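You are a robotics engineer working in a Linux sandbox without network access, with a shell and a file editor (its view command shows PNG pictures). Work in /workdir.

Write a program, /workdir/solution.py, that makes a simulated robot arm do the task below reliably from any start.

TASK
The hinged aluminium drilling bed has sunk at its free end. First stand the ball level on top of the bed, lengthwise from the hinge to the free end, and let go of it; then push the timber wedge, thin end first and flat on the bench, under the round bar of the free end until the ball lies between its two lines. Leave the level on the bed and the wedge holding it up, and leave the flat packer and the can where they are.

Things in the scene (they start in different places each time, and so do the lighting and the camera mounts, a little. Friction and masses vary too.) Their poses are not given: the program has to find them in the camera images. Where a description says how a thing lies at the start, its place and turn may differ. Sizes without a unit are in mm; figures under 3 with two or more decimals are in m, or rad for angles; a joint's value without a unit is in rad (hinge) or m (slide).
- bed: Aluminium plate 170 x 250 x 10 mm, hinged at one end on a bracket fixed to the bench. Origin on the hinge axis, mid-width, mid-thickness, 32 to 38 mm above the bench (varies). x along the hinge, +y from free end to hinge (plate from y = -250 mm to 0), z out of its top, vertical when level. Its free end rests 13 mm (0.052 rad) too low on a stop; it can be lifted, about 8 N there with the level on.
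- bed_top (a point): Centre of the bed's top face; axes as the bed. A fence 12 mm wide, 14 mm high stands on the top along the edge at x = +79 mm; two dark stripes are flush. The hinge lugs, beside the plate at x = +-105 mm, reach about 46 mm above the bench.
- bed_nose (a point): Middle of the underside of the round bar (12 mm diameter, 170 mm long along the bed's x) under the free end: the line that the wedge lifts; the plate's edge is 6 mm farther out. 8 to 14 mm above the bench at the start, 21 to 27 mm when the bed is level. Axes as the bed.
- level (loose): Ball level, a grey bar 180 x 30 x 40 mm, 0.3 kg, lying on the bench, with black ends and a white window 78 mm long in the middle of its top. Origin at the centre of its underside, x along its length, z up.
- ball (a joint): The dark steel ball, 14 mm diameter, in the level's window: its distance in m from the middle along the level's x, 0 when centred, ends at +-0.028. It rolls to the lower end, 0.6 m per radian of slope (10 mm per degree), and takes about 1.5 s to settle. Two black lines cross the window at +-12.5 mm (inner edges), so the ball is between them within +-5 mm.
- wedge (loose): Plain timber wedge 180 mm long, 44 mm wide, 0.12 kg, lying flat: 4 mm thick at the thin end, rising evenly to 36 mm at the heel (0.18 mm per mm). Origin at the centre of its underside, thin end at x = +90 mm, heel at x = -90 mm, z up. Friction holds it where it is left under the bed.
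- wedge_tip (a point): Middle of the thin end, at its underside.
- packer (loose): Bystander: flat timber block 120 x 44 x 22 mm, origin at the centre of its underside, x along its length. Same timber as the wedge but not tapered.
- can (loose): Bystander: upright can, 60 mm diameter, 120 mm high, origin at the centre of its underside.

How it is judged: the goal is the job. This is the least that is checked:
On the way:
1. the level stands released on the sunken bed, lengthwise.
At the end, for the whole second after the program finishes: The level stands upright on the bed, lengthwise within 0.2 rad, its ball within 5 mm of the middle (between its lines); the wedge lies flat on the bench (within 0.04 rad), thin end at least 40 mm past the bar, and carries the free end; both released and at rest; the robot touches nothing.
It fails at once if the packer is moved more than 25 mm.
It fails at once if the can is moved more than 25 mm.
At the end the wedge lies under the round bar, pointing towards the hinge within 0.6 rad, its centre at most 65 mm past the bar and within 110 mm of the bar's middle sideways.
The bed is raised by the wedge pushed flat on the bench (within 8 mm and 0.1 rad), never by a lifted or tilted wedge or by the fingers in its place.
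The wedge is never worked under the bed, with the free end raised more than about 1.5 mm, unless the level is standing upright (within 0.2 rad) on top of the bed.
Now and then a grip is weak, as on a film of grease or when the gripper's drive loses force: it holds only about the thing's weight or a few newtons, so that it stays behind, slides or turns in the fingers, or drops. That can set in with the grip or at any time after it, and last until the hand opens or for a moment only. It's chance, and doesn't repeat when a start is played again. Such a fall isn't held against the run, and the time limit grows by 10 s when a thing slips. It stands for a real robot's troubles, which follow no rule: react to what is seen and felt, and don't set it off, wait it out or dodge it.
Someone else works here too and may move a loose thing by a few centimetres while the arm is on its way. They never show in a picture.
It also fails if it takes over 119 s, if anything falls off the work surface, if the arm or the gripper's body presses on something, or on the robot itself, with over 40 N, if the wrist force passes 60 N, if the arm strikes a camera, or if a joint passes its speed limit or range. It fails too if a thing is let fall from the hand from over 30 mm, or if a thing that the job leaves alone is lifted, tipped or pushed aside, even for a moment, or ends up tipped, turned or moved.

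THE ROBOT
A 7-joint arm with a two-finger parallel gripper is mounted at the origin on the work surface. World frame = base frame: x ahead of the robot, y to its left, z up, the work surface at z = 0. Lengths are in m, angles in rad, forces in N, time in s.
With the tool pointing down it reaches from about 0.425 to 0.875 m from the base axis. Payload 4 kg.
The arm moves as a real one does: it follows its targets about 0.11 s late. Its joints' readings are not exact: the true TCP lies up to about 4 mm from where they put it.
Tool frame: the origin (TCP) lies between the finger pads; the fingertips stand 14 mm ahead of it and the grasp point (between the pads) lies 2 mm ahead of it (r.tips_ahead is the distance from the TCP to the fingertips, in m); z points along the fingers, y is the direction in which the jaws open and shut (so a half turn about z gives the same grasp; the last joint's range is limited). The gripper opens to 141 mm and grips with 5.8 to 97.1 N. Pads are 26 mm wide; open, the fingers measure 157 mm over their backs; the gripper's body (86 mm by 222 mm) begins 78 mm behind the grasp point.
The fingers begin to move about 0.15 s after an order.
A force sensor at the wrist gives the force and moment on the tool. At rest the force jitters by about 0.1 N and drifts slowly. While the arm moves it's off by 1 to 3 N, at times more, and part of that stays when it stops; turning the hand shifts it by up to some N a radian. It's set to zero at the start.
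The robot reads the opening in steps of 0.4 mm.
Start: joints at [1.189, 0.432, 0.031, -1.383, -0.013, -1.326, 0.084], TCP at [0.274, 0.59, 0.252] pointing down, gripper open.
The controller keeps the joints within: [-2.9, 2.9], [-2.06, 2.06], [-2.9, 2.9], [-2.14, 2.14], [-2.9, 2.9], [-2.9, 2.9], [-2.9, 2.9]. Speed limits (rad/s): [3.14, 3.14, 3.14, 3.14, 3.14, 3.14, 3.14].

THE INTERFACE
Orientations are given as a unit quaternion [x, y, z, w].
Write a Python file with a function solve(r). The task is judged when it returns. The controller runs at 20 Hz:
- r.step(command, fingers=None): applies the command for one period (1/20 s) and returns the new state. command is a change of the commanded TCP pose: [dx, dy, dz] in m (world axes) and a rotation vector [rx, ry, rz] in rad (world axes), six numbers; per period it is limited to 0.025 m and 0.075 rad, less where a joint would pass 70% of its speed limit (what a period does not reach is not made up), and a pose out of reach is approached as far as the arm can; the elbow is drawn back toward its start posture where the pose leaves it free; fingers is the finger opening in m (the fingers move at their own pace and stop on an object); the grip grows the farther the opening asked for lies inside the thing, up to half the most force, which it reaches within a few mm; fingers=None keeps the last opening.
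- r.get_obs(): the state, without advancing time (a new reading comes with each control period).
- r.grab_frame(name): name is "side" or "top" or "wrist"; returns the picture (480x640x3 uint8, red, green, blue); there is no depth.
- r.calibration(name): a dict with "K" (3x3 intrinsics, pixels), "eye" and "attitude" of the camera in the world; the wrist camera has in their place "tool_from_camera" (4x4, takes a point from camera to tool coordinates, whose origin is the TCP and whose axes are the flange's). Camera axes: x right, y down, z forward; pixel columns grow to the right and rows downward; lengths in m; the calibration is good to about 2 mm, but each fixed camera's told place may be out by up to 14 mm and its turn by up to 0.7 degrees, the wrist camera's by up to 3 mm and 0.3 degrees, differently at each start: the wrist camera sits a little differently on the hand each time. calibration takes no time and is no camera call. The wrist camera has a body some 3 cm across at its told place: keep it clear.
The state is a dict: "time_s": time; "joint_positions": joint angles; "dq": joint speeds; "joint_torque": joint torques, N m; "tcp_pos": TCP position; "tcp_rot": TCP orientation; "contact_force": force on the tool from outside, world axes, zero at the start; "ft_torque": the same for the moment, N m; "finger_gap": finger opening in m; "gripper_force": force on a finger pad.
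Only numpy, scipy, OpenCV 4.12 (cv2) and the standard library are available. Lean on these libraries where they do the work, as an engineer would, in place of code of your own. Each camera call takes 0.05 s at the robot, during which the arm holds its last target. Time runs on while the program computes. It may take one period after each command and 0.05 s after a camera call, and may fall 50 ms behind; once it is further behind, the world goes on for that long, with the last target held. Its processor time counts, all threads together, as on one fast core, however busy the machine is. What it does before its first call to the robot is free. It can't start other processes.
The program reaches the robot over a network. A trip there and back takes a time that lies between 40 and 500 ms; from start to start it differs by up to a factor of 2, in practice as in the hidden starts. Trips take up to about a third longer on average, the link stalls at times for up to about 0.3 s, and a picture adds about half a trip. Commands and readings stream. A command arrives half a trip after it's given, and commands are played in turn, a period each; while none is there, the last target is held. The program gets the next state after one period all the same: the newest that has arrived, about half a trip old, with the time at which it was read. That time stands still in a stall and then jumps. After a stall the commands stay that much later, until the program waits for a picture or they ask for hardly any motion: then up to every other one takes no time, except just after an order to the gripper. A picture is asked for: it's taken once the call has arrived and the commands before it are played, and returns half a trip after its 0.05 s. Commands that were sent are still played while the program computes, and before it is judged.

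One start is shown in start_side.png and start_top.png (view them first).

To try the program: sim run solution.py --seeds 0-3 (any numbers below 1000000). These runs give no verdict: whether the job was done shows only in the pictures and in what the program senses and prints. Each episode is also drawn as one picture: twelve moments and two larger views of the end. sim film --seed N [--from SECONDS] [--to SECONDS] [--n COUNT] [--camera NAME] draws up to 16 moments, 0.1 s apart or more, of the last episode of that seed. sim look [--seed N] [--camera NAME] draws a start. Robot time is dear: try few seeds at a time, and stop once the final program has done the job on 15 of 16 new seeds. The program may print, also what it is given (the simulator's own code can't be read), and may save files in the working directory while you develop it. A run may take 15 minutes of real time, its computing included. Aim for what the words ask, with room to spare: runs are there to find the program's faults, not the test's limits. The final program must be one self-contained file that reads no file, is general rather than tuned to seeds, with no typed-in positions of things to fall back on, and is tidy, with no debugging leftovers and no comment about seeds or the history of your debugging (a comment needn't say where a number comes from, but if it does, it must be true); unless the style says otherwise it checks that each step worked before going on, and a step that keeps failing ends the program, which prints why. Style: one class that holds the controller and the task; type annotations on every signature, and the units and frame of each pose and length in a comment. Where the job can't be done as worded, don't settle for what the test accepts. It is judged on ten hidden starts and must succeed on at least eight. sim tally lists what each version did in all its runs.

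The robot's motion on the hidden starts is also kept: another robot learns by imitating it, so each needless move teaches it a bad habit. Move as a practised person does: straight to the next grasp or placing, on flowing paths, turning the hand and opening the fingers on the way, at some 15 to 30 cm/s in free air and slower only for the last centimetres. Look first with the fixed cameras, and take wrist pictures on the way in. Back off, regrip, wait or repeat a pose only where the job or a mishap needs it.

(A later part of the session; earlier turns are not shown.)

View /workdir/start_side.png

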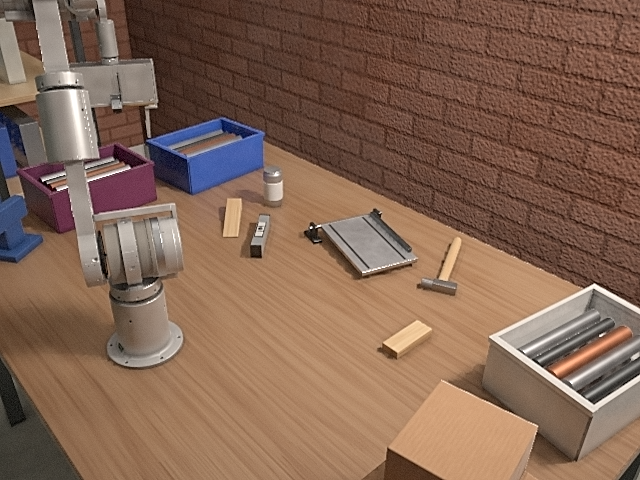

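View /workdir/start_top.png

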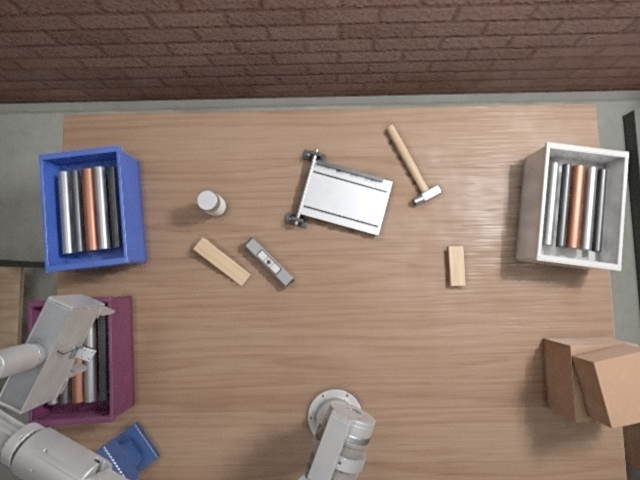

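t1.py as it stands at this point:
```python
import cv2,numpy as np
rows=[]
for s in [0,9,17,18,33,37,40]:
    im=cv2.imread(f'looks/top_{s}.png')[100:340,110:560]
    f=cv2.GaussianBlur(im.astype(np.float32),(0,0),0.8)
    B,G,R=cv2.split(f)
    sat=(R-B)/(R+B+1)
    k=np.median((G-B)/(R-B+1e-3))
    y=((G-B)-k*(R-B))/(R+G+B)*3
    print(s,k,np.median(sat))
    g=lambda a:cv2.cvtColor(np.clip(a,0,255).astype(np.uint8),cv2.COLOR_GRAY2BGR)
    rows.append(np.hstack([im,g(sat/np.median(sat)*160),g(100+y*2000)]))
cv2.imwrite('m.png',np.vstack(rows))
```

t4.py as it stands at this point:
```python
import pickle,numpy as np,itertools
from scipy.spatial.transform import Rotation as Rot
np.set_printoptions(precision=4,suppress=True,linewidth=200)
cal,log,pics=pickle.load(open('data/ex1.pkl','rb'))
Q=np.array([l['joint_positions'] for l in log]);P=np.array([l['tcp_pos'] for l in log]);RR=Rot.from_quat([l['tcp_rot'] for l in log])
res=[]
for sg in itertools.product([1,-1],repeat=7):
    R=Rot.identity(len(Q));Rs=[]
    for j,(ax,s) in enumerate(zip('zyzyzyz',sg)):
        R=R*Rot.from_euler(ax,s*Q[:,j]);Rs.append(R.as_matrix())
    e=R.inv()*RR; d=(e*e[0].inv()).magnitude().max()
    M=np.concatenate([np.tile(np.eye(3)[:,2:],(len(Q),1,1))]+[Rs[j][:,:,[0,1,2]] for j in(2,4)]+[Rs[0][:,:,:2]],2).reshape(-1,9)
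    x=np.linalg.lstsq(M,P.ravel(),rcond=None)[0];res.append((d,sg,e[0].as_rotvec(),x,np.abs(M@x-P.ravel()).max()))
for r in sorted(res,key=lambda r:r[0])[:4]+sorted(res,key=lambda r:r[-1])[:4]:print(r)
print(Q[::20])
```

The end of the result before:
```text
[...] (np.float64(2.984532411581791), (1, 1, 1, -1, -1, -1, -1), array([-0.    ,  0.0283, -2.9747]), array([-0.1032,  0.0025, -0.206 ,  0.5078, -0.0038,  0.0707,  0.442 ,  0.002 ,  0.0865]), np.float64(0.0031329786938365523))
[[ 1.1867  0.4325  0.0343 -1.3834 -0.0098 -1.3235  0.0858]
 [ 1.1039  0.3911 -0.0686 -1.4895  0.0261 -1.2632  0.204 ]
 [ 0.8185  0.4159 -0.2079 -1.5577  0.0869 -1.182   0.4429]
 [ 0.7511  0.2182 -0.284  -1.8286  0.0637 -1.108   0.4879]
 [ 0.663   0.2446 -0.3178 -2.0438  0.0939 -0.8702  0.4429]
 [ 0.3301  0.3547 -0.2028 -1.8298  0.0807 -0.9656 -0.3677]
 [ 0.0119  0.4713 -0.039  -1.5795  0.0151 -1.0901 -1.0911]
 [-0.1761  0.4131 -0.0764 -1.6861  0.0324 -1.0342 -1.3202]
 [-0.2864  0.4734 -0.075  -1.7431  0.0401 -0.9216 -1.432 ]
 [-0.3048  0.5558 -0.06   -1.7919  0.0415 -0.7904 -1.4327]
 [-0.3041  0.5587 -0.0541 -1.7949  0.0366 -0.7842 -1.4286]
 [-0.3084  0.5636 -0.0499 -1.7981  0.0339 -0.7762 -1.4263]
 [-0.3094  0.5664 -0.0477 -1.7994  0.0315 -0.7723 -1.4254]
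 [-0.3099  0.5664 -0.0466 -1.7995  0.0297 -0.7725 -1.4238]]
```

```bash
cd /workdir; cat > vis.py <<'E'
from __future__ import annotations

from types import SimpleNamespace
from typing import Any, Callable, Optional, Sequence

import cv2
import numpy as np
from scipy.spatial.transform import Rotation

Array = np.ndarray
View = SimpleNamespace  # one picture with its camera; see make_view

# A thing's pose is a 4x4 matrix, world from thing, in m. Every thing's frame has its origin on the
# underside's centre, x along its length and z up. The bed's frame is horizontal, with x towards
# the hinge; its origin lies under the plate's centre, on the bench if the hinge is at mid-range.
SIZE = {  # length, width, height at -x, height at +x (m)
    "level": (0.180, 0.030, 0.040, 0.040),
    "wedge": (0.180, 0.044, 0.036, 0.004),
    "packer": (0.120, 0.044, 0.022, 0.022),
    "bed": (0.250, 0.170, 0.027, 0.040),
    "can": (0.060, 0.060, 0.120, 0.120),
}

# How an edge shows, going from outside to inside: weights of the steps in brightness, in
# saturation and in yellowness, and of a step in brightness of either sign.
METAL_RIM = (0.0, -1.0, 0.0, 0.3)
METAL_FOOT = (0.0, -0.7, 0.0, 0.0)
TIMBER_RIM = (0.35, 0.0, 0.5, 0.35)
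TIMBER_FOOT = (0.0, 0.0, 0.5, 0.15)
CREASE = (0.35, 0.0, 0.0, 0.35)
WHITE_PAINT = (1.0, 0.0, 0.0, 0.0)
DARK_PAINT = (-1.0, 0.0, 0.0, 0.0)
CLEAR_STEP = np.float32([0.15, 0.5, 0.02])  # a step this high in each channel is plain to see


def pose_of(xyz: Sequence[float], yaw: float = 0.0, pitch: float = 0.0) -> Array:
    """4x4 pose from a position (m) and turns about z, then the new y (rad), in the parent frame."""
    cy, sy, cp, sp = np.cos(yaw), np.sin(yaw), np.cos(pitch), np.sin(pitch)
    return np.array([[cy * cp, -sy, cy * sp, xyz[0]], [sy * cp, cy, sy * sp, xyz[1]],
                     [-sp, 0.0, cp, xyz[2]], [0.0, 0.0, 0.0, 1.0]])


def pose_from_quat(xyz: Array, quat: Array) -> Array:
    """4x4 pose from a position (m) and a quaternion, in the parent frame."""
    pose = pose_of(xyz)
    pose[:3, :3] = Rotation.from_quat(quat).as_matrix()
    return pose


def apply(pose: Array, points: Array) -> Array:
    """Points (m) from a pose's own frame to its parent frame."""
    return points @ pose[:3, :3].T + pose[:3, 3]


def yaw_of(pose: Array) -> float:
    """Heading (rad) of a pose's x axis in its parent frame."""
    return float(np.arctan2(pose[1, 0], pose[0, 0]))


def top_height(name: str, x: Array | float) -> Array | float:
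    """Height (m) of a thing's top at x (m), in its own frame."""
    length, _, rear, front = SIZE[name]
    return rear + (front - rear) * (x / length + 0.5)


def top_rectangle(name: str, x0: float, x1: float, y0: float, y1: float) -> Array:
    """Corners, anticlockwise, of a rectangle on a thing's top (m, its own frame)."""
    return np.array([(x, y, top_height(name, x)) for x, y in ((x0, y0), (x1, y0), (x1, y1), (x0, y1))])


def top_outline(name: str) -> Array:
    """Corners, anticlockwise, of a thing's top (m, its own frame)."""
    length, width, height, _ = SIZE[name]
    if name == "can":
        turn = np.linspace(0, 2 * np.pi, 20, endpoint=False)
        return np.c_[width / 2 * np.cos(turn), width / 2 * np.sin(turn), np.full(20, height)]
    return top_rectangle(name, -length / 2, length / 2, -width / 2, width / 2)


def edge_model(name: str, spacing: float, eye: Optional[Array] = None) -> Array:
    """Samples of the edges seen from eye (m, the thing's frame; None: from straight above).

    Each row: point (m) and direction in the thing's frame, inside to the left, then four weights.
    """
    timber = name in ("wedge", "packer")
    rim, foot = (TIMBER_RIM, TIMBER_FOOT) if timber else (METAL_RIM, METAL_FOOT)
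    edges = []
    top = top_outline(name)
    for a, b in zip(top, np.roll(top, -1, axis=0)):
        side_shows = eye is not None and np.cross(b - a, eye - a)[2] < 0
        if side_shows and name not in ("bed", "can"):
            edges += [(a, b, CREASE), (a * (1, 1, 0), b * (1, 1, 0), foot)]
        elif not (name == "bed" and max(a[1], b[1]) < 0):  # the fence hides that side of the bed
            edges.append((a, b, rim))
    paint = []
    if name == "level":
        paint = [((-0.039, 0.039, -0.0105, 0.0105), WHITE_PAINT)]
        body = top_rectangle(name, -0.086, 0.086, -0.013, 0.013)  # between the black ends
        edges += [(body[1], body[2], WHITE_PAINT), (body[3], body[0], WHITE_PAINT)]
    elif name == "bed":
        paint = [((-0.1175, 0.1175, y - 0.003, y + 0.003), DARK_PAINT) for y in (-0.055, 0.055)]
    for bounds, look in paint:
        patch = top_rectangle(name, *bounds)
        edges += [(a, b, look) for a, b in zip(patch, np.roll(patch, -1, axis=0))]
    rows = []
    for a, b, look in edges:
        length = np.linalg.norm(b - a)
        count = int(np.ceil(length / spacing)) + (2 if 0.015 < length < 0.05 else 0)
        for share in (np.arange(count) + 0.5) / count:
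            rows.append((*(a + share * (b - a)), *((b - a) / length), *look))
    return np.array(rows)


def make_view(image: Array, intrinsics: Array, camera: Array, hidden: Optional[Array] = None) -> View:
    """A picture as three channels in which the things stand out from the wooden bench.

    camera is world from camera (m); hidden marks the pixels that the hand covers.
    """
    red, green, blue = cv2.split(cv2.GaussianBlur(image.astype(np.float32) + 4, (0, 0), 0.6))
    total = red + green + blue
    saturation = (red - blue) / (red + blue)
    r, g, b, s = (channel[::6, ::6] for channel in (red, green, blue, saturation))
    wood = (s > 0.08) & (g > b) & (g < r)
    hue = np.median((g - b)[wood] / (r - b)[wood])
    channels = cv2.merge([np.log(total), np.clip(saturation / np.median(s[wood]), 0, 1.1),
                          3 * (green - blue - hue * (red - blue)) / total])
    seen = np.ones(image.shape[:2], np.float32)
    if hidden is not None:
        seen[hidden] = 0
    projection = intrinsics @ np.linalg.inv(camera)[:3]
    return View(channels=channels, seen=seen, eye=camera[:3, 3], projection=projection,
                focal=intrinsics[0, 0], slopes={})


def project(view: View, points: Array) -> Array:
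    """Pixels of points (m, world)."""
    rays = points @ view.projection[:, :3].T + view.projection[:, 3]
    return rays[..., :2] / rays[..., 2:]


def sample(image: Array, pixels: Array) -> Array:
    """An image's values at a 2-D array of pixels; zero outside it."""
    return cv2.remap(image, pixels.astype(np.float32, copy=False), None, cv2.INTER_LINEAR)


def pixel_size(view: View, pose: Array) -> float:
    """Length (m) that one pixel covers at a pose (world)."""
    return float(np.linalg.norm(view.eye - pose[:3, 3]) / view.focal)


def model_in_view(view: View, name: str, pose: Array, spacing: float) -> Array:
    """edge_model of a thing at pose (world) for this camera; spacing in m."""
    return edge_model(name, spacing, apply(np.linalg.inv(pose), view.eye))


def edge_pixels(view: View, model: Array, pose: Array) -> tuple[Array, Array]:
    """Pixels of a model's samples at pose (world), and their inward normals in the picture."""
    pixels = project(view, apply(pose, model[:, :3]))
    along = project(view, apply(pose, model[:, :3] + 0.001 * model[:, 3:6])) - pixels
    along /= np.linalg.norm(along, axis=1, keepdims=True)
    return pixels, along[:, ::-1] * (1, -1)


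def slopes(view: View, blur: float) -> tuple[Array, Array]:
    """The channels' gradients along columns and rows, squashed to below 1; blur in pixels."""
    if blur not in view.slopes:
        smooth = cv2.GaussianBlur(view.channels, (0, 0), blur)
        gain = 2.5 * np.hypot(blur, 1.0) / 8  # turns a Sobel response into a step's height
        du, dv = (cv2.Sobel(smooth, -1, *order, scale=gain) for order in ((1, 0), (0, 1)))
        squash = view.seen[..., None] / np.sqrt(du * du + dv * dv + CLEAR_STEP ** 2)
        view.slopes[blur] = du * squash, dv * squash
    return view.slopes[blur]


def match(view: View, model: Array, pose: Array, shifts: Array, blur: float) -> Array:
    """Summed evidence for the model's edges at pose (world) moved by each shift (m, world)."""
    _, normals = edge_pixels(view, model, pose)
    lens = view.projection.astype(np.float32)
    base = apply(pose, model[:, :3]).astype(np.float32) @ lens[:, :3].T + lens[:, 3]
    moved = shifts.astype(np.float32) @ lens[:, :3].T
    u, v, depth = (moved[:, k, None] + base[:, k] for k in range(3))
    u, v = u / depth, v / depth
    du, dv = (cv2.remap(slope, u, v, cv2.INTER_NEAREST) for slope in slopes(view, blur))
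    nu, nv = normals.T.astype(np.float32)
    weights = model[:, 6:].astype(np.float32)
    signed = (du.reshape(len(u), -1) @ (weights[:, :3] * nu[:, None]).ravel()
              + dv.reshape(len(u), -1) @ (weights[:, :3] * nv[:, None]).ravel())
    across, along = du[..., 0] * nu + dv[..., 0] * nv, du[..., 0] * nv - dv[..., 0] * nu
    return signed + (np.abs(across) - np.abs(along)) @ weights[:, 3]


def quality(view: View, name: str, pose: Array) -> tuple[float, float]:
    """How well a thing's edges in view show at pose (world), up to 1, and the share in view."""
    model = model_in_view(view, name, pose, 0.006)
    weight = np.abs(model[:, 6:]).sum(axis=1)
    in_view = weight @ sample(view.seen, edge_pixels(view, model, pose)[0][None])[0]
    evidence = match(view, model, pose, np.zeros((1, 3)), 0.8)[0]
    return float(evidence / max(in_view, 0.2 * weight.sum())), float(in_view / weight.sum())


def refine(view: View, name: str, pose: Array, spread: Sequence[float], reach: float) -> Array:
    """Pose (world) fitted to the edges found within reach (m) of where pose puts them.

    spread: the prior's width in x, y, z (m), yaw and pitch (rad), the thing's frame; 0 holds one.
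    """
    model = model_in_view(view, name, pose, 0.005)
    spread, change = np.array(spread), np.zeros(5)

    def changed(amount: Array) -> Array:
        """The pose (world) after a change given in units of spread."""
        step = amount * spread
        return pose @ pose_of(step[:3], step[3], step[4])

    widest = max(reach / pixel_size(view, pose), 2.0)
    for span in np.geomspace(widest, 1.5, 4):
        pixels, normals = edge_pixels(view, model, changed(change))
        offsets = np.arange(-np.ceil(span) - 1.5, np.ceil(span) + 1.6, 0.5)
        probes = pixels[:, None] + offsets[:, None] * normals[:, None]
        profile = sample(view.channels, probes)
        steps = (profile[:, 2:] - profile[:, :-2]) / CLEAR_STEP
        offsets = offsets[1:-1]
        strength = np.einsum("nkc,nc->nk", steps, model[:, 6:9]) + np.abs(steps[..., 0]) * model[:, 9:]
        best = 1 + np.argmax((strength * np.exp(-0.5 * (offsets / span) ** 2))[:, 1:-1], axis=1)
        before, peak, after = (strength[np.arange(len(best)), best + k] for k in (-1, 0, 1))
        found = offsets[best] + np.clip(0.25 * (before - after) / np.minimum(before - 2 * peak + after, -1e-6), -0.5, 0.5)
        trust = np.clip(peak / 0.4, 0, 1) * (sample(view.seen, probes).min(axis=1) > 0.99)
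        jacobian = np.stack([((project(view, apply(changed(change + 0.01 * unit), model[:, :3])) - pixels)
                              * normals).sum(axis=1) / 0.01 for unit in np.eye(5)], axis=1)
        step = np.zeros(5)
        for _ in range(4):
            weight = trust / (1 + ((found - jacobian @ step) / (0.4 * span)) ** 2) / 4
            step = np.linalg.solve(jacobian.T @ (weight[:, None] * jacobian) + np.eye(5),
                                   jacobian.T @ (weight * found) - change)
        change += step
    return changed(change)


def grid(radius: float, step: float) -> Array:
    """Horizontal shifts (m) on a grid that fills a disc."""
    ticks = step * np.arange(-int(radius / step), int(radius / step) + 1)
    x, y = np.meshgrid(ticks, ticks)
    return np.stack([x, y, 0 * x], axis=-1)[np.hypot(x, y) <= radius]


ON_BENCH = (0.02, 0.02, 0.0, 0.2, 0.0)


def search(view: View, name: str, poses: Sequence[Array], shifts: Array, step: float, keep: int,
           spread: Sequence[float] = ON_BENCH, sides: bool = True) -> list[tuple[float, Array]]:
    """The best fits, as (quality, pose in the world), among poses moved by shifts step (m) apart."""
    blur = max(round(0.6 * step / pixel_size(view, poses[0])), 1)
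    spacing = SIZE[name][0] / 8
    plain = None if sides else edge_model(name, spacing)
    scores = []
    for pose in poses:
        model = model_in_view(view, name, pose, spacing) if sides else plain
        scores.append(match(view, model, pose, shifts, blur) / np.abs(model[:, 6:]).sum())
    scores = np.array(scores)
    axes = np.array([pose[:3, 0] for pose in poses])
    fits = []
    for _ in range(keep):
        turn, shift = np.unravel_index(np.argmax(scores), scores.shape)
        pose = refine(view, name, pose_of(shifts[shift]) @ poses[turn], spread, 1.2 * step)
        fits.append((quality(view, name, pose)[0], pose))
        near = np.linalg.norm(shifts - shifts[shift], axis=1) < 2.5 * step
        scores[np.ix_(axes @ axes[turn] > 0.9, near)] = -np.inf
    return sorted(fits, key=lambda fit: -fit[0])


def search_bench(view: View, name: str) -> list[tuple[float, Array]]:
    """The best fits, as (quality, pose in the world), anywhere that the arm can reach."""
    step = 0.008 if name != "bed" else 0.006
    spots = grid(0.85, step)
    spots = spots[(np.hypot(spots[:, 0], spots[:, 1]) > 0.38) & (spots[:, 0] > 0.22) & (np.abs(spots[:, 1]) < 0.58)]
    size = pixel_size(view, pose_of((0.6, 0, 0)))
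    box = max(int(0.7 * SIZE[name][1] / size), 1)
    saturation = cv2.blur(view.channels[..., 1], (box, box))
    colour = sample(saturation, project(view, spots + (0, 0, top_height(name, 0.0)))[None])[0]
    spots = spots[colour > 0.4] if name in ("wedge", "packer") else spots[colour < (0.1 if name == "bed" else 0.4)]
    turns = {"can": [0.0], "bed": np.arange(0, 2 * np.pi, np.pi / 36)}.get(name, np.arange(0, np.pi, np.pi / 24))
    centre = np.array([0.55, 0.0, 0.0])
    return search(view, name, [pose_of(centre, yaw) for yaw in turns], spots - centre, step, 5, sides=False)
E
cat > t5.py <<'E'
import sys,time,pickle
from vis import *
cv2.setNumThreads(1)
c=pickle.load(open('data/s_911892.pkl','rb'))['cal']['top']
def draw(im,v,name,pose,col,k=1):
    m=model_in_view(v,name,pose,0.008)
    for p in edge_pixels(v,m,pose)[0]: cv2.circle(im,tuple(((p+.5)*k).astype(int)),1 if k>1 else 0,col,-1)
if __name__=='__main__':
  out=[]
  for s in range(44):
    im=cv2.imread(f'looks/top_{s}.png');t=time.process_time()
    v=make_view(im[...,::-1],c['K'],pose_from_quat(c['eye'],c['attitude']));line=f'{s:2d}'
    for n,col in zip(SIZE,[(0,0,255),(255,0,0),(0,160,0),(255,0,255),(0,255,255)]):
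        f=search_bench(v,n);p=f[0][1]
        o=[q for q,x in f if np.linalg.norm(x[:2,3]-p[:2,3])>0.05]
        line+=f' | {n} {f[0][0]:.2f}/{max(o+[0]):.2f} r{np.hypot(*p[:2,3]):.2f} {time.process_time()-t:.2f}';draw(im,v,n,p,col);t=time.process_time()
    print(line);out.append(im[100:340,110:560])
  for n in range(2):
    cv2.imwrite(f'm{n}.png',np.vstack([np.hstack(out[8+18*n+3*j:8+18*n+3*j+3]) for j in range(6)]))
E
OMP_NUM_THREADS=1 OPENBLAS_NUM_THREADS=1 python3 t5.py
```

```text
 0 | level 0.82/0.47 r0.46 0.31 | wedge 0.63/0.41 r0.63 0.48 | packer 0.62/0.54 r0.55 0.44 | bed 0.85/0.00 r0.63 0.27 | can 0.73/0.29 r0.61 0.07
 1 | level 0.81/0.47 r0.44 0.25 | wedge 0.73/0.48 r0.54 0.48 | packer 0.74/0.61 r0.60 0.47 | bed 0.82/0.00 r0.65 0.29 | can 0.75/0.29 r0.76 0.08
 2 | level 0.81/0.50 r0.56 0.28 | wedge 0.76/0.46 r0.60 0.46 | packer 0.73/0.63 r0.61 0.46 | bed 0.71/0.00 r0.52 0.31 | can 0.77/0.31 r0.72 0.07
 3 | level 0.79/0.45 r0.45 0.27 | wedge 0.62/0.43 r0.69 0.50 | packer 0.69/0.57 r0.62 0.45 | bed 0.82/0.00 r0.59 0.28 | can 0.74/0.33 r0.72 0.08
 4 | level 0.81/0.48 r0.52 0.25 | wedge 0.67/0.45 r0.45 0.43 | packer 0.68/0.55 r0.59 0.44 | bed 0.83/0.00 r0.62 0.29 | can 0.75/0.31 r0.71 0.08
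 5 | level 0.79/0.46 r0.48 0.26 | wedge 0.75/0.46 r0.60 0.49 | packer 0.68/0.61 r0.61 0.46 | bed 0.82/0.00 r0.64 0.19 | can 0.69/0.33 r0.76 0.06
 6 | level 0.79/0.44 r0.46 0.19 | wedge 0.69/0.46 r0.69 0.37 | packer 0.68/0.55 r0.62 0.46 | bed 0.78/0.00 r0.62 0.36 | can 0.73/0.33 r0.69 0.05
 7 | level 0.78/0.46 r0.43 0.17 | wedge 0.73/0.55 r0.58 0.41 | packer 0.76/0.60 r0.59 0.39 | bed 0.79/0.00 r0.66 0.25 | can 0.76/0.32 r0.70 0.04
 8 | level 0.77/0.53 r0.47 0.19 | wedge 0.56/0.46 r0.62 0.37 | packer 0.64/0.56 r0.57 0.41 | bed 0.83/0.44 r0.64 0.26 | can 0.72/0.33 r0.74 0.07
 9 | level 0.79/0.45 r0.44 0.23 | wedge 0.47/0.38 r0.59 0.32 | packer 0.60/0.39 r0.58 0.38 | bed 0.82/0.46 r0.66 0.27 | can 0.66/0.30 r0.71 0.07
10 | level 0.75/0.47 r0.53 0.27 | wedge 0.68/0.44 r0.56 0.46 | packer 0.73/0.59 r0.62 0.45 | bed 0.83/0.00 r0.64 0.31 | can 0.70/0.32 r0.67 0.08
11 | level 0.76/0.44 r0.45 0.29 | wedge 0.54/0.37 r0.65 0.45 | packer 0.57/0.52 r0.64 0.45 | bed 0.82/0.00 r0.62 0.28 | can 0.68/0.35 r0.74 0.08
12 | level 0.82/0.50 r0.53 0.27 | wedge 0.65/0.34 r0.63 0.50 | packer 0.56/0.54 r0.64 0.48 | bed 0.79/0.50 r0.64 0.31 | can 0.77/0.29 r0.77 0.09
13 | level 0.77/0.46 r0.50 0.32 | wedge 0.68/0.41 r0.61 0.46 | packer 0.66/0.59 r0.65 0.45 | bed 0.80/0.00 r0.66 0.30 | can 0.78/0.31 r0.71 0.08
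14 | level 0.82/0.51 r0.55 0.24 | wedge 0.74/0.47 r0.51 0.43 | packer 0.72/0.62 r0.59 0.39 | bed 0.77/0.00 r0.56 0.13 | can 0.73/0.30 r0.64 0.04
15 | level 0.77/0.48 r0.43 0.15 | wedge 0.66/0.48 r0.66 0.34 | packer 0.69/0.62 r0.59 0.35 | bed 0.82/0.00 r0.59 0.15 | can 0.74/0.27 r0.70 0.04
16 | level 0.84/0.48 r0.51 0.16 | wedge 0.72/0.45 r0.63 0.33 | packer 0.69/0.61 r0.62 0.33 | bed 0.77/0.00 r0.60 0.17 | can 0.71/0.31 r0.68 0.04
17 | level 0.75/0.47 r0.48 0.18 | wedge 0.68/0.45 r0.60 0.33 | packer 0.70/0.58 r0.55 0.30 | bed 0.81/0.00 r0.65 0.13 | can 0.74/0.30 r0.70 0.06
18 | level 0.78/0.52 r0.48 0.27 | wedge 0.57/0.43 r0.61 0.42 | packer 0.64/0.53 r0.62 0.40 | bed 0.81/0.00 r0.54 0.29 | can 0.78/0.30 r0.73 0.07
19 | level 0.78/0.49 r0.48 0.29 | wedge 0.56/0.42 r0.60 0.46 | packer 0.65/0.57 r0.61 0.41 | bed 0.84/0.00 r0.62 0.27 | can 0.74/0.32 r0.67 0.08
20 | level 0.78/0.38 r0.53 0.28 | wedge 0.70/0.47 r0.63 0.50 | packer 0.74/0.58 r0.59 0.46 | bed 0.78/0.00 r0.66 0.31 | can 0.67/0.32 r0.66 0.08
21 | level 0.75/0.40 r0.53 0.27 | wedge 0.56/0.38 r0.48 0.47 | packer 0.60/0.48 r0.57 0.39 | bed 0.79/0.00 r0.68 0.19 | can 0.71/0.31 r0.72 0.08
22 | level 0.81/0.50 r0.44 0.29 | wedge 0.79/0.47 r0.66 0.49 | packer 0.75/0.65 r0.61 0.45 | bed 0.80/0.00 r0.69 0.29 | can 0.75/0.34 r0.73 0.07
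23 | level 0.77/0.54 r0.49 0.30 | wedge 0.76/0.50 r0.67 0.45 | packer 0.76/0.61 r0.60 0.47 | bed 0.83/0.00 r0.61 0.32 | can 0.76/0.29 r0.70 0.08
24 | level 0.80/0.46 r0.47 0.33 | wedge 0.73/0.45 r0.68 0.45 | packer 0.69/0.59 r0.62 0.39 | bed 0.83/0.00 r0.65 0.20 | can 0.75/0.34 r0.69 0.08
25 | level 0.75/0.42 r0.53 0.25 | wedge 0.61/0.37 r0.62 0.44 | packer 0.63/0.57 r0.56 0.36 | bed 0.78/0.00 r0.53 0.19 | can 0.75/0.27 r0.67 0.05
26 | level 0.79/0.44 r0.50 0.14 | wedge 0.73/0.44 r0.61 0.30 | packer 0.70/0.62 r0.57 0.32 | bed 0.83/0.00 r0.67 0.17 | can 0.76/0.33 r0.75 0.04
27 | level 0.81/0.50 r0.46 0.17 | wedge 0.62/0.46 r0.73 0.32 | packer 0.72/0.59 r0.64 0.29 | bed 0.83/0.00 r0.65 0.17 | can 0.74/0.32 r0.69 0.05
28 | level 0.74/0.53 r0.50 0.16 | wedge 0.71/0.44 r0.64 0.30 | packer 0.69/0.59 r0.60 0.29 | bed 0.83/0.00 r0.58 0.13 | can 0.72/0.33 r0.69 0.04
29 | level 0.79/0.49 r0.43 0.15 | wedge 0.64/0.45 r0.62 0.28 | packer 0.68/0.55 r0.54 0.27 | bed 0.74/0.00 r0.63 0.13 | can 0.75/0.32 r0.71 0.04
30 | level 0.79/0.47 r0.43 0.16 | wedge 0.68/0.50 r0.50 0.29 | packer 0.74/0.63 r0.65 0.27 | bed 0.76/0.00 r0.60 0.13 | can 0.75/0.31 r0.73 0.04
31 | level 0.80/0.44 r0.45 0.14 | wedge 0.68/0.48 r0.51 0.29 | packer 0.75/0.62 r0.58 0.36 | bed 0.80/0.00 r0.64 0.29 | can 0.73/0.30 r0.70 0.09
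32 | level 0.79/0.50 r0.45 0.34 | wedge 0.68/0.42 r0.67 0.49 | packer 0.64/0.58 r0.58 0.46 | bed 0.79/0.00 r0.62 0.32 | can 0.76/0.32 r0.68 0.08
33 | level 0.75/0.50 r0.58 0.28 | wedge 0.56/0.41 r0.48 0.47 | packer 0.61/0.47 r0.57 0.50 | bed 0.74/0.00 r0.66 0.16 | can 0.74/0.29 r0.74 0.04
34 | level 0.77/0.43 r0.47 0.14 | wedge 0.67/0.47 r0.51 0.29 | packer 0.70/0.59 r0.65 0.26 | bed 0.77/0.00 r0.63 0.18 | can 0.72/0.31 r0.66 0.04
35 | level 0.79/0.44 r0.42 0.15 | wedge 0.76/0.50 r0.58 0.31 | packer 0.75/0.63 r0.60 0.28 | bed 0.72/0.00 r0.54 0.18 | can 0.76/0.33 r0.70 0.04
36 | level 0.79/0.49 r0.59 0.14 | wedge 0.76/0.52 r0.52 0.33 | packer 0.77/0.64 r0.61 0.46 | bed 0.81/0.00 r0.51 0.31 | can 0.76/0.31 r0.73 0.07
37 | level 0.79/0.47 r0.47 0.27 | wedge 0.64/0.49 r0.57 0.45 | packer 0.76/0.63 r0.56 0.45 | bed 0.81/0.45 r0.67 0.32 | can 0.76/0.32 r0.72 0.08
38 | level 0.78/0.42 r0.52 0.25 | wedge 0.73/0.48 r0.57 0.46 | packer 0.75/0.59 r0.59 0.46 | bed 0.82/0.00 r0.55 0.28 | can 0.72/0.30 r0.73 0.07
39 | level 0.81/0.51 r0.46 0.32 | wedge 0.67/0.44 r0.56 0.52 | packer 0.68/0.57 r0.62 0.49 | bed 0.72/0.00 r0.64 0.29 | can 0.79/0.33 r0.73 0.06
40 | level 0.80/0.48 r0.45 0.24 | wedge 0.72/0.48 r0.68 0.38 | packer 0.71/0.60 r0.55 0.39 | bed 0.76/0.46 r0.62 0.33 | can 0.78/0.31 r0.71 0.06
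41 | level 0.75/0.41 r0.47 0.29 | wedge 0.77/0.46 r0.66 0.45 | packer 0.71/0.65 r0.61 0.42 | bed 0.72/0.00 r0.64 0.30 | can 0.69/0.31 r0.70 0.06
42 | level 0.77/0.41 r0.57 0.15 | wedge 0.58/0.46 r0.54 0.29 | packer 0.69/0.59 r0.66 0.25 | bed 0.74/0.00 r0.64 0.15 | can 0.71/0.30 r0.69 0.04
43 | level 0.80/0.50 r0.44 0.13 | wedge 0.61/0.43 r0.54 0.28 | packer 0.70/0.56 r0.55 0.26 | bed 0.85/0.00 r0.64 0.17 | can 0.75/0.32 r0.69 0.04
```

View /workdir/m0.png

View /workdir/m1.png

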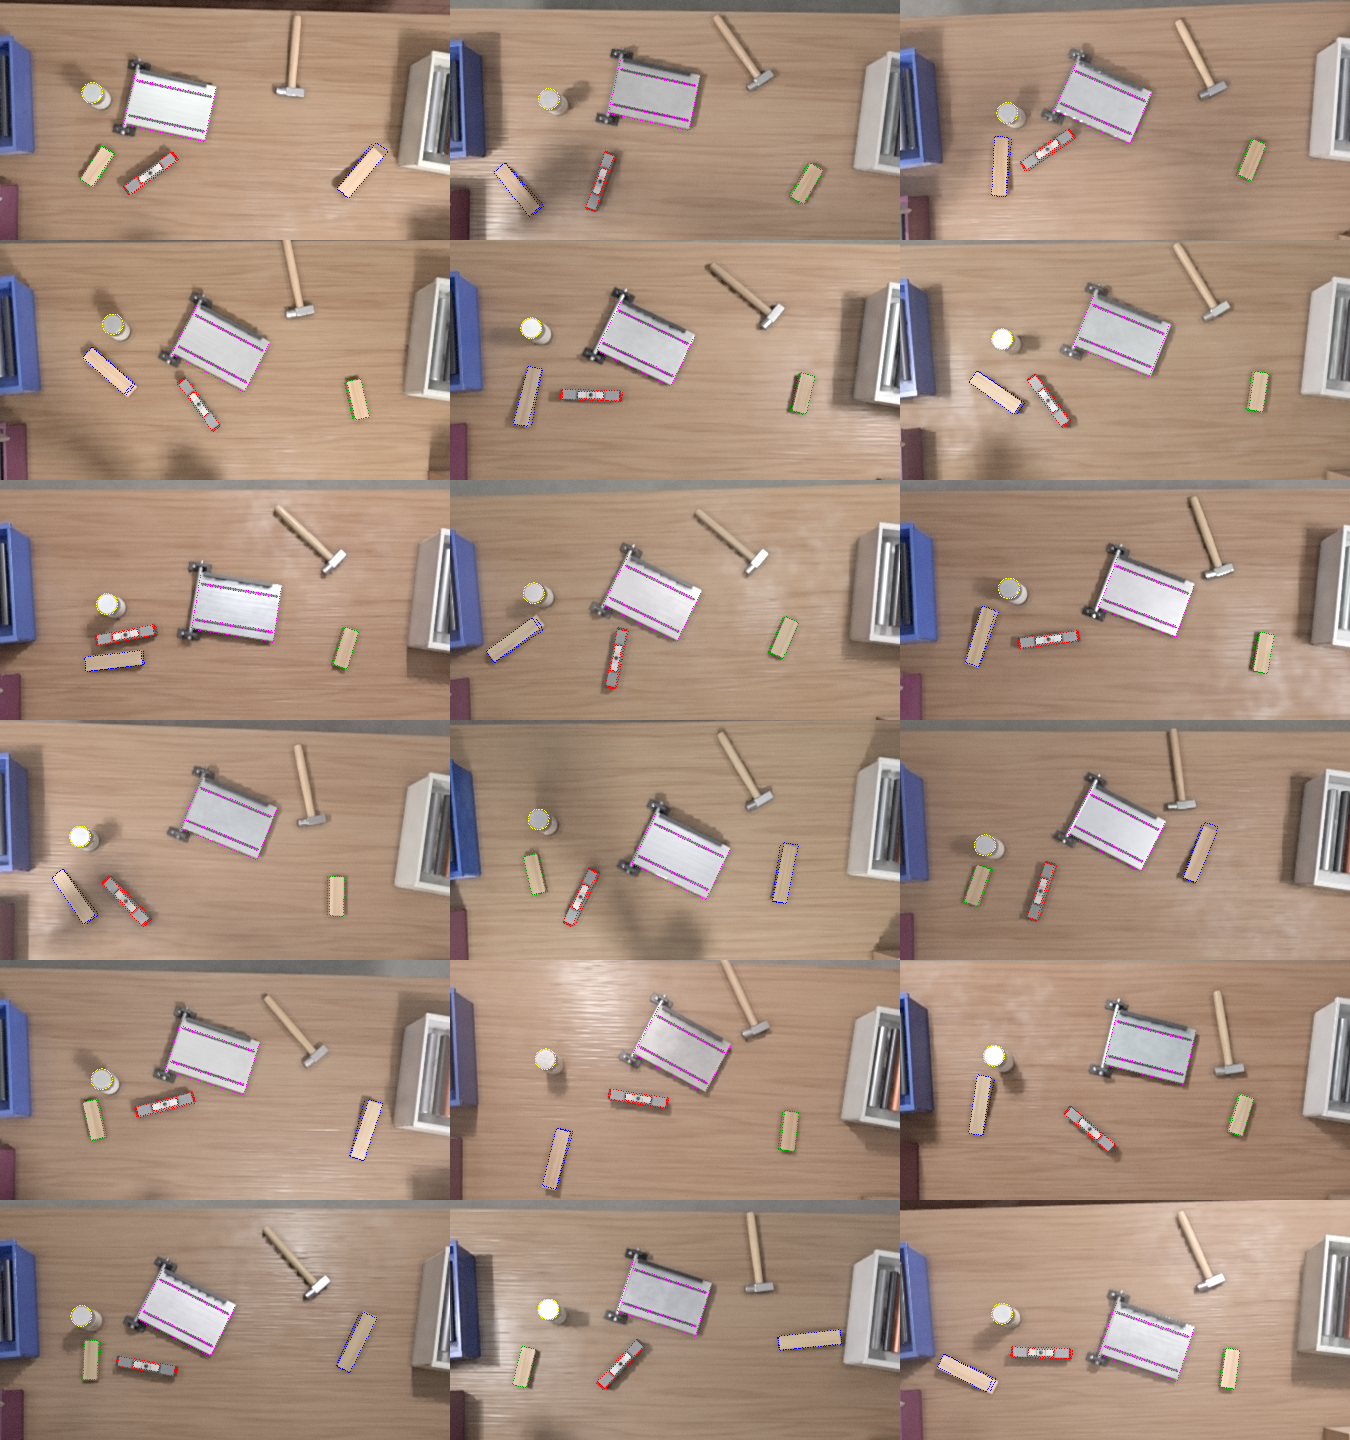

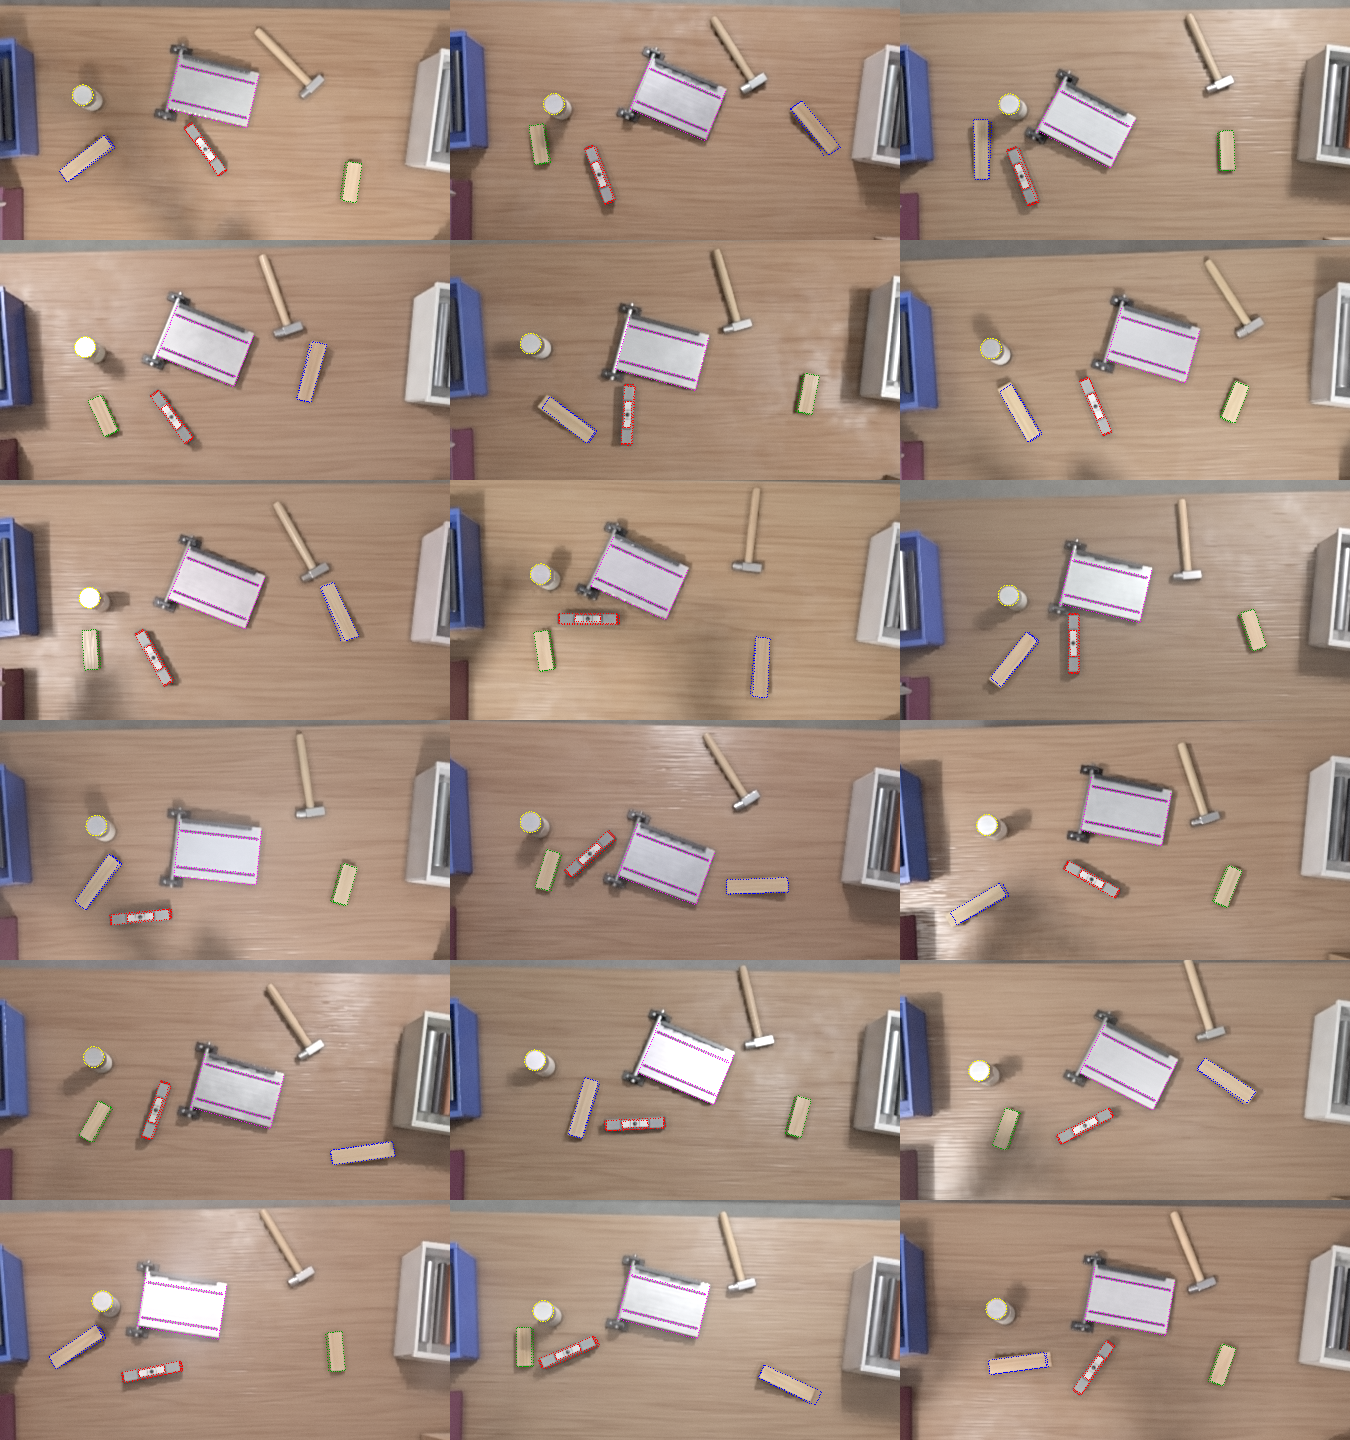

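```bash
cd /workdir; cat > ex2.py <<'E'
import numpy as np, cv2, pickle
from scipy.spatial.transform import Rotation as Rot
def solve(r):
    np.set_printoptions(precision=4,suppress=True,linewidth=200)
    o=r.get_obs()
    S={'p':o['tcp_pos'].copy(),'R':Rot.from_quat(o['tcp_rot'])}
    log=[];pics=[]
    def st(p,R,f=None):
        o=r.step(np.r_[p-S['p'],(R*S['R'].inv()).as_rotvec()],f);S['p']=p;S['R']=R
        log.append(dict(o,cmd=p));return o
    def down(y,p): return Rot.from_euler('ZYX',[y,p,np.pi])
    def go(p,y,pi,T,f=None):
        p0,R0=S['p'],S['R'];w=(down(y,pi)*R0.inv()).as_rotvec();n=int(T*20)
        for i in range(1,n+1):
            s=i/n;s=s*s*(3-2*s);st(p0+(np.array(p)-p0)*s,Rot.from_rotvec(w*s)*R0,f)
    def rep(n=8):
        for i in range(n): o=st(S['p'],S['R'])
        print(S['p'],o['tcp_pos']-S['p'],(Rot.from_quat(o['tcp_rot'])*S['R'].inv()).as_rotvec(),o['joint_positions'],o['contact_force'].round(1),o['ft_torque'].round(2),o['finger_gap'],o['gripper_force'])
    c=np.array([0.437,0.1187,0])
    go(c+[0,0,.16],-.171,0.2,2.2,.08);rep()
    go(c+[0,0,.028],-.171,0.2,1.2);rep()
    st(S['p'],S['R'],.034);rep()
    for g in(.030,.029,.028,.027,.026,.024):
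        st(S['p'],S['R'],g);rep(10)
    go(c+[0,0,.05],-.171,0.2,.6);rep()
    go(c+[0,0,.029],-.171,0.2,.6);rep()
    st(S['p'],S['R'],.06);rep()
    go(c+[0,0,.10],-.171,0.2,.8)
    go([.44,-.1,.08],0,0.4,1.4);rep()
    go([.44,-.1,.03],1.4,0.4,1.4);rep()
    go([.46,-.1,.03],-1.4,-0.3,2.6);rep()
    go([.45,0,.03],0,0,1.5);rep()
    go([.43,0,.03],0,0,.4);rep()
    go([.41,0,.03],0,0,.4);rep()
    go([.39,0,.03],0,0,.4);rep()
    go([.45,0,.08],0,0,.6);rep()
    pickle.dump((log,),open('/workdir/data/ex2.pkl','wb'))
E
sim run ex2.py --seeds 0; cat > t4.py <<'E'
import pickle,numpy as np,itertools
from scipy.spatial.transform import Rotation as Rot
np.set_printoptions(precision=4,suppress=True,linewidth=200)
log=pickle.load(open('data/ex1.pkl','rb'))[1]+pickle.load(open('data/ex2.pkl','rb'))[0]
Q=np.array([l['joint_positions'] for l in log]);P=np.array([l['tcp_pos'] for l in log])
R=Rot.identity(len(Q));Rs=[]
for j,(ax,s) in enumerate(zip('zyzyzyz',(1,1,1,-1,1,-1,1))):
    R=R*Rot.from_euler(ax,s*Q[:,j]);Rs.append(R.as_matrix())
M=np.concatenate([Rs[0]]+[Rs[j] for j in(2,4,6)]+[Rs[j][:,:,:1] for j in (1,3,5)],2).reshape(-1,15)
x=np.linalg.lstsq(M,P.ravel(),rcond=None)[0];print(x,np.abs(M@x-P.ravel()).max())
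E
python3 t4.py
```

```text
seed 0: ran (24.63 s)
  peaks (forces smoothed over 0.04 s; joint_speed as a share of its limit): {'wrist_N': 3.37, 'joint_speed': 0.38}
  printed:
    [0.437  0.1187 0.16  ] [ 0.0011 -0.0025  0.0009] [-0.002   0.0014 -0.0019] [ 0.5516  0.3412 -0.3193 -1.7899  0.1955 -1.22    0.3278] [ 4.  -5.  -1.4] [-0.24 -0.42 -0.02] 0.08008 0.0
    [0.437  0.1187 0.028 ] [ 0.0015 -0.002   0.0007] [-0.0036  0.0025  0.0015] [ 0.4415  0.4935 -0.1853 -1.9214  0.2116 -0.9309  0.2964] [ 4.4 -5.1 -1. ] [-0.22 -0.44 -0.03] 0.08008 0.0
    [0.437  0.1187 0.028 ] [ 0.0009 -0.0017 -0.0006] [-0.0049  0.0048  0.0025] [ 0.435   0.4936 -0.175  -1.9236  0.2054 -0.9294  0.3024] [ 4.4 -4.8 -1.2] [-0.22 -0.42 -0.03] 0.07238 0.0
    [0.437  0.1187 0.028 ] [ 0.001  -0.0007  0.0002] [-0.0047  0.003   0.0049] [ 0.4289  0.4891 -0.1638 -1.9259  0.1983 -0.9281  0.3088] [ 4.3 -5.  -2.6] [-0.26 -0.56 -0.03] 0.030029999999999998 2.1915920823812485
    [0.437  0.1187 0.028 ] [ 0.0011 -0.0016  0.0003] [-0.0044  0.003   0.0029] [ 0.4192  0.4863 -0.1538 -1.9281  0.1927 -0.9272  0.314 ] [ 4.5 -4.9 -4. ] [-0.25 -0.55 -0.01] 0.030029999999999998 36.8559604883194
    [0.437  0.1187 0.028 ] [ 0.0013 -0.0016  0.0004] [-0.0043  0.0028  0.0026] [ 0.4122  0.4841 -0.145  -1.9297  0.1878 -0.9263  0.3186] [ 4.2 -5.  -4.1] [-0.24 -0.55 -0.03] 0.029644999999999998 48.451688289642334
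    [0.437  0.1187 0.028 ] [ 0.0013 -0.0016  0.0004] [-0.0043  0.0028  0.0026] [ 0.406   0.4822 -0.1369 -1.9313  0.1832 -0.9256  0.323 ] [ 4.3 -5.  -4.1] [-0.24 -0.57 -0.02] 0.029644999999999998 48.45180094242096
    [0.437  0.1187 0.028 ] [ 0.0013 -0.0016  0.0004] [-0.0043  0.0027  0.0026] [ 0.4008  0.4806 -0.1301 -1.9326  0.1792 -0.9249  0.3267] [ 4.2 -4.7 -4.2] [-0.24 -0.57 -0.03] 0.029644999999999998 48.45165431499481
    [0.437  0.1187 0.028 ] [ 0.0013 -0.0016  0.0004] [-0.0043  0.0027  0.0026] [ 0.3956  0.479  -0.1233 -1.9341  0.1755 -0.9242  0.3303] [ 4.3 -4.9 -4.1] [-0.24 -0.56 -0.03] 0.029644999999999998 48.451940417289734
    [0.437  0.1187 0.05  ] [ 0.001  -0.0015  0.0002] [-0.0043  0.0029  0.0028] [ 0.3921  0.4429 -0.1174 -1.9227  0.1619 -0.9699  0.3455] [ 4.2 -4.8 -4.3] [-0.23 -0.56 -0.02] 0.029644999999999998 48.45170795917511
    [0.437  0.1187 0.029 ] [ 0.0015 -0.0016  0.0007] [-0.0044  0.0024  0.0029] [ 0.379   0.4722 -0.1018 -1.9375  0.1626 -0.9248  0.3422] [ 4.3 -5.  -4. ] [-0.24 -0.56 -0.03] 0.029644999999999998 48.45143258571625
    [0.437  0.1187 0.029 ] [ 0.0012 -0.0013  0.0003] [-0.0034  0.0032  0.0019] [ 0.3763  0.4721 -0.0984 -1.9383  0.1625 -0.9243  0.3435] [ 4.3 -5.2 -0.8] [-0.22 -0.43 -0.03] 0.036574999999999996 0.0
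    [ 0.44 -0.1   0.08] [ 0.0012 -0.0021  0.0008] [-0.004   0.0008  0.0021] [-0.0088  0.5275 -0.111  -1.7642  0.0064 -1.2506 -0.1207] [ 3.7 -3.9 -2.2] [-0.14 -0.71  0.01] 0.060059999999999995 0.0
    [ 0.44 -0.1   0.03] [0.0031 0.0016 0.0011] [-0.0025 -0.0042  0.0107] [ 0.3603  0.4633 -0.2332 -2.1296 -0.4291 -0.7271 -0.9186] [-1.9 -0.8 -2. ] [ 0.54 -0.04 -0.02] 0.060059999999999995 0.0
    [ 0.46 -0.1   0.03] [-0.0001 -0.0012 -0.0001] [0.0018 0.0299 0.0565] [ 0.7325  0.7103 -0.8481 -2.0092  0.384  -0.6181  1.0551] [  1.1 -10.2   1.4] [ 0.04 -0.01 -0.08] 0.060059999999999995 0.0
    [0.45 0.   0.03] [ 0.0015 -0.005  -0.0007] [-0.0104  0.0041  0.0572] [ 0.3656  0.4239 -0.3213 -2.0593  0.189  -0.6911 -0.1331] [ 4.3 -3.1 -0. ] [-0.09 -0.16 -0.06] 0.060059999999999995 0.0
    [0.43 0.   0.03] [0.0012 0.0007 0.0005] [-0.0081  0.0066  0.0686] [ 0.4054  0.3997 -0.3449 -2.0993  0.1982 -0.6806 -0.1387] [ 4.3 -3.7 -0.1] [-0.13 -0.16 -0.05] 0.060059999999999995 0.0
    [0.41 0.   0.03] [ 0.0016 -0.0004  0.0017] [-0.0065  0.0036  0.0651] [ 0.4924  0.3983 -0.444  -2.1268  0.2605 -0.6722 -0.1922] [ 4.7 -3.8  0.4] [-0.12 -0.16 -0.05] 0.060059999999999995 0.0
    [0.39 0.   0.03] [ 0.0015 -0.0015  0.0003] [-0.0085  0.0053  0.0638] [ 0.6559  0.453  -0.6431 -2.1336  0.4139 -0.6851 -0.3301] [ 4.2 -3.4  0.3] [-0.12 -0.16 -0.05] 0.060059999999999995 0.0
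    [0.45 0.   0.08] [ 0.0009 -0.0011 -0.0008] [-0.0087  0.0019  0.0643] [ 0.6418  0.4582 -0.6678 -1.9644  0.3635 -0.8433 -0.2864] [ 4.3 -3.   0.8] [-0.09 -0.23 -0.04] 0.060059999999999995 0.0
seed 0 drawn, picture: /workdir/pics/film_4_0.png
1 run
[-0.      0.0725  0.2428  0.     -0.0677  0.5132  0.     -0.0527  0.4439 -0.     -0.      0.3478  0.     -0.     -0.    ] 9.992007221626409e-16
```

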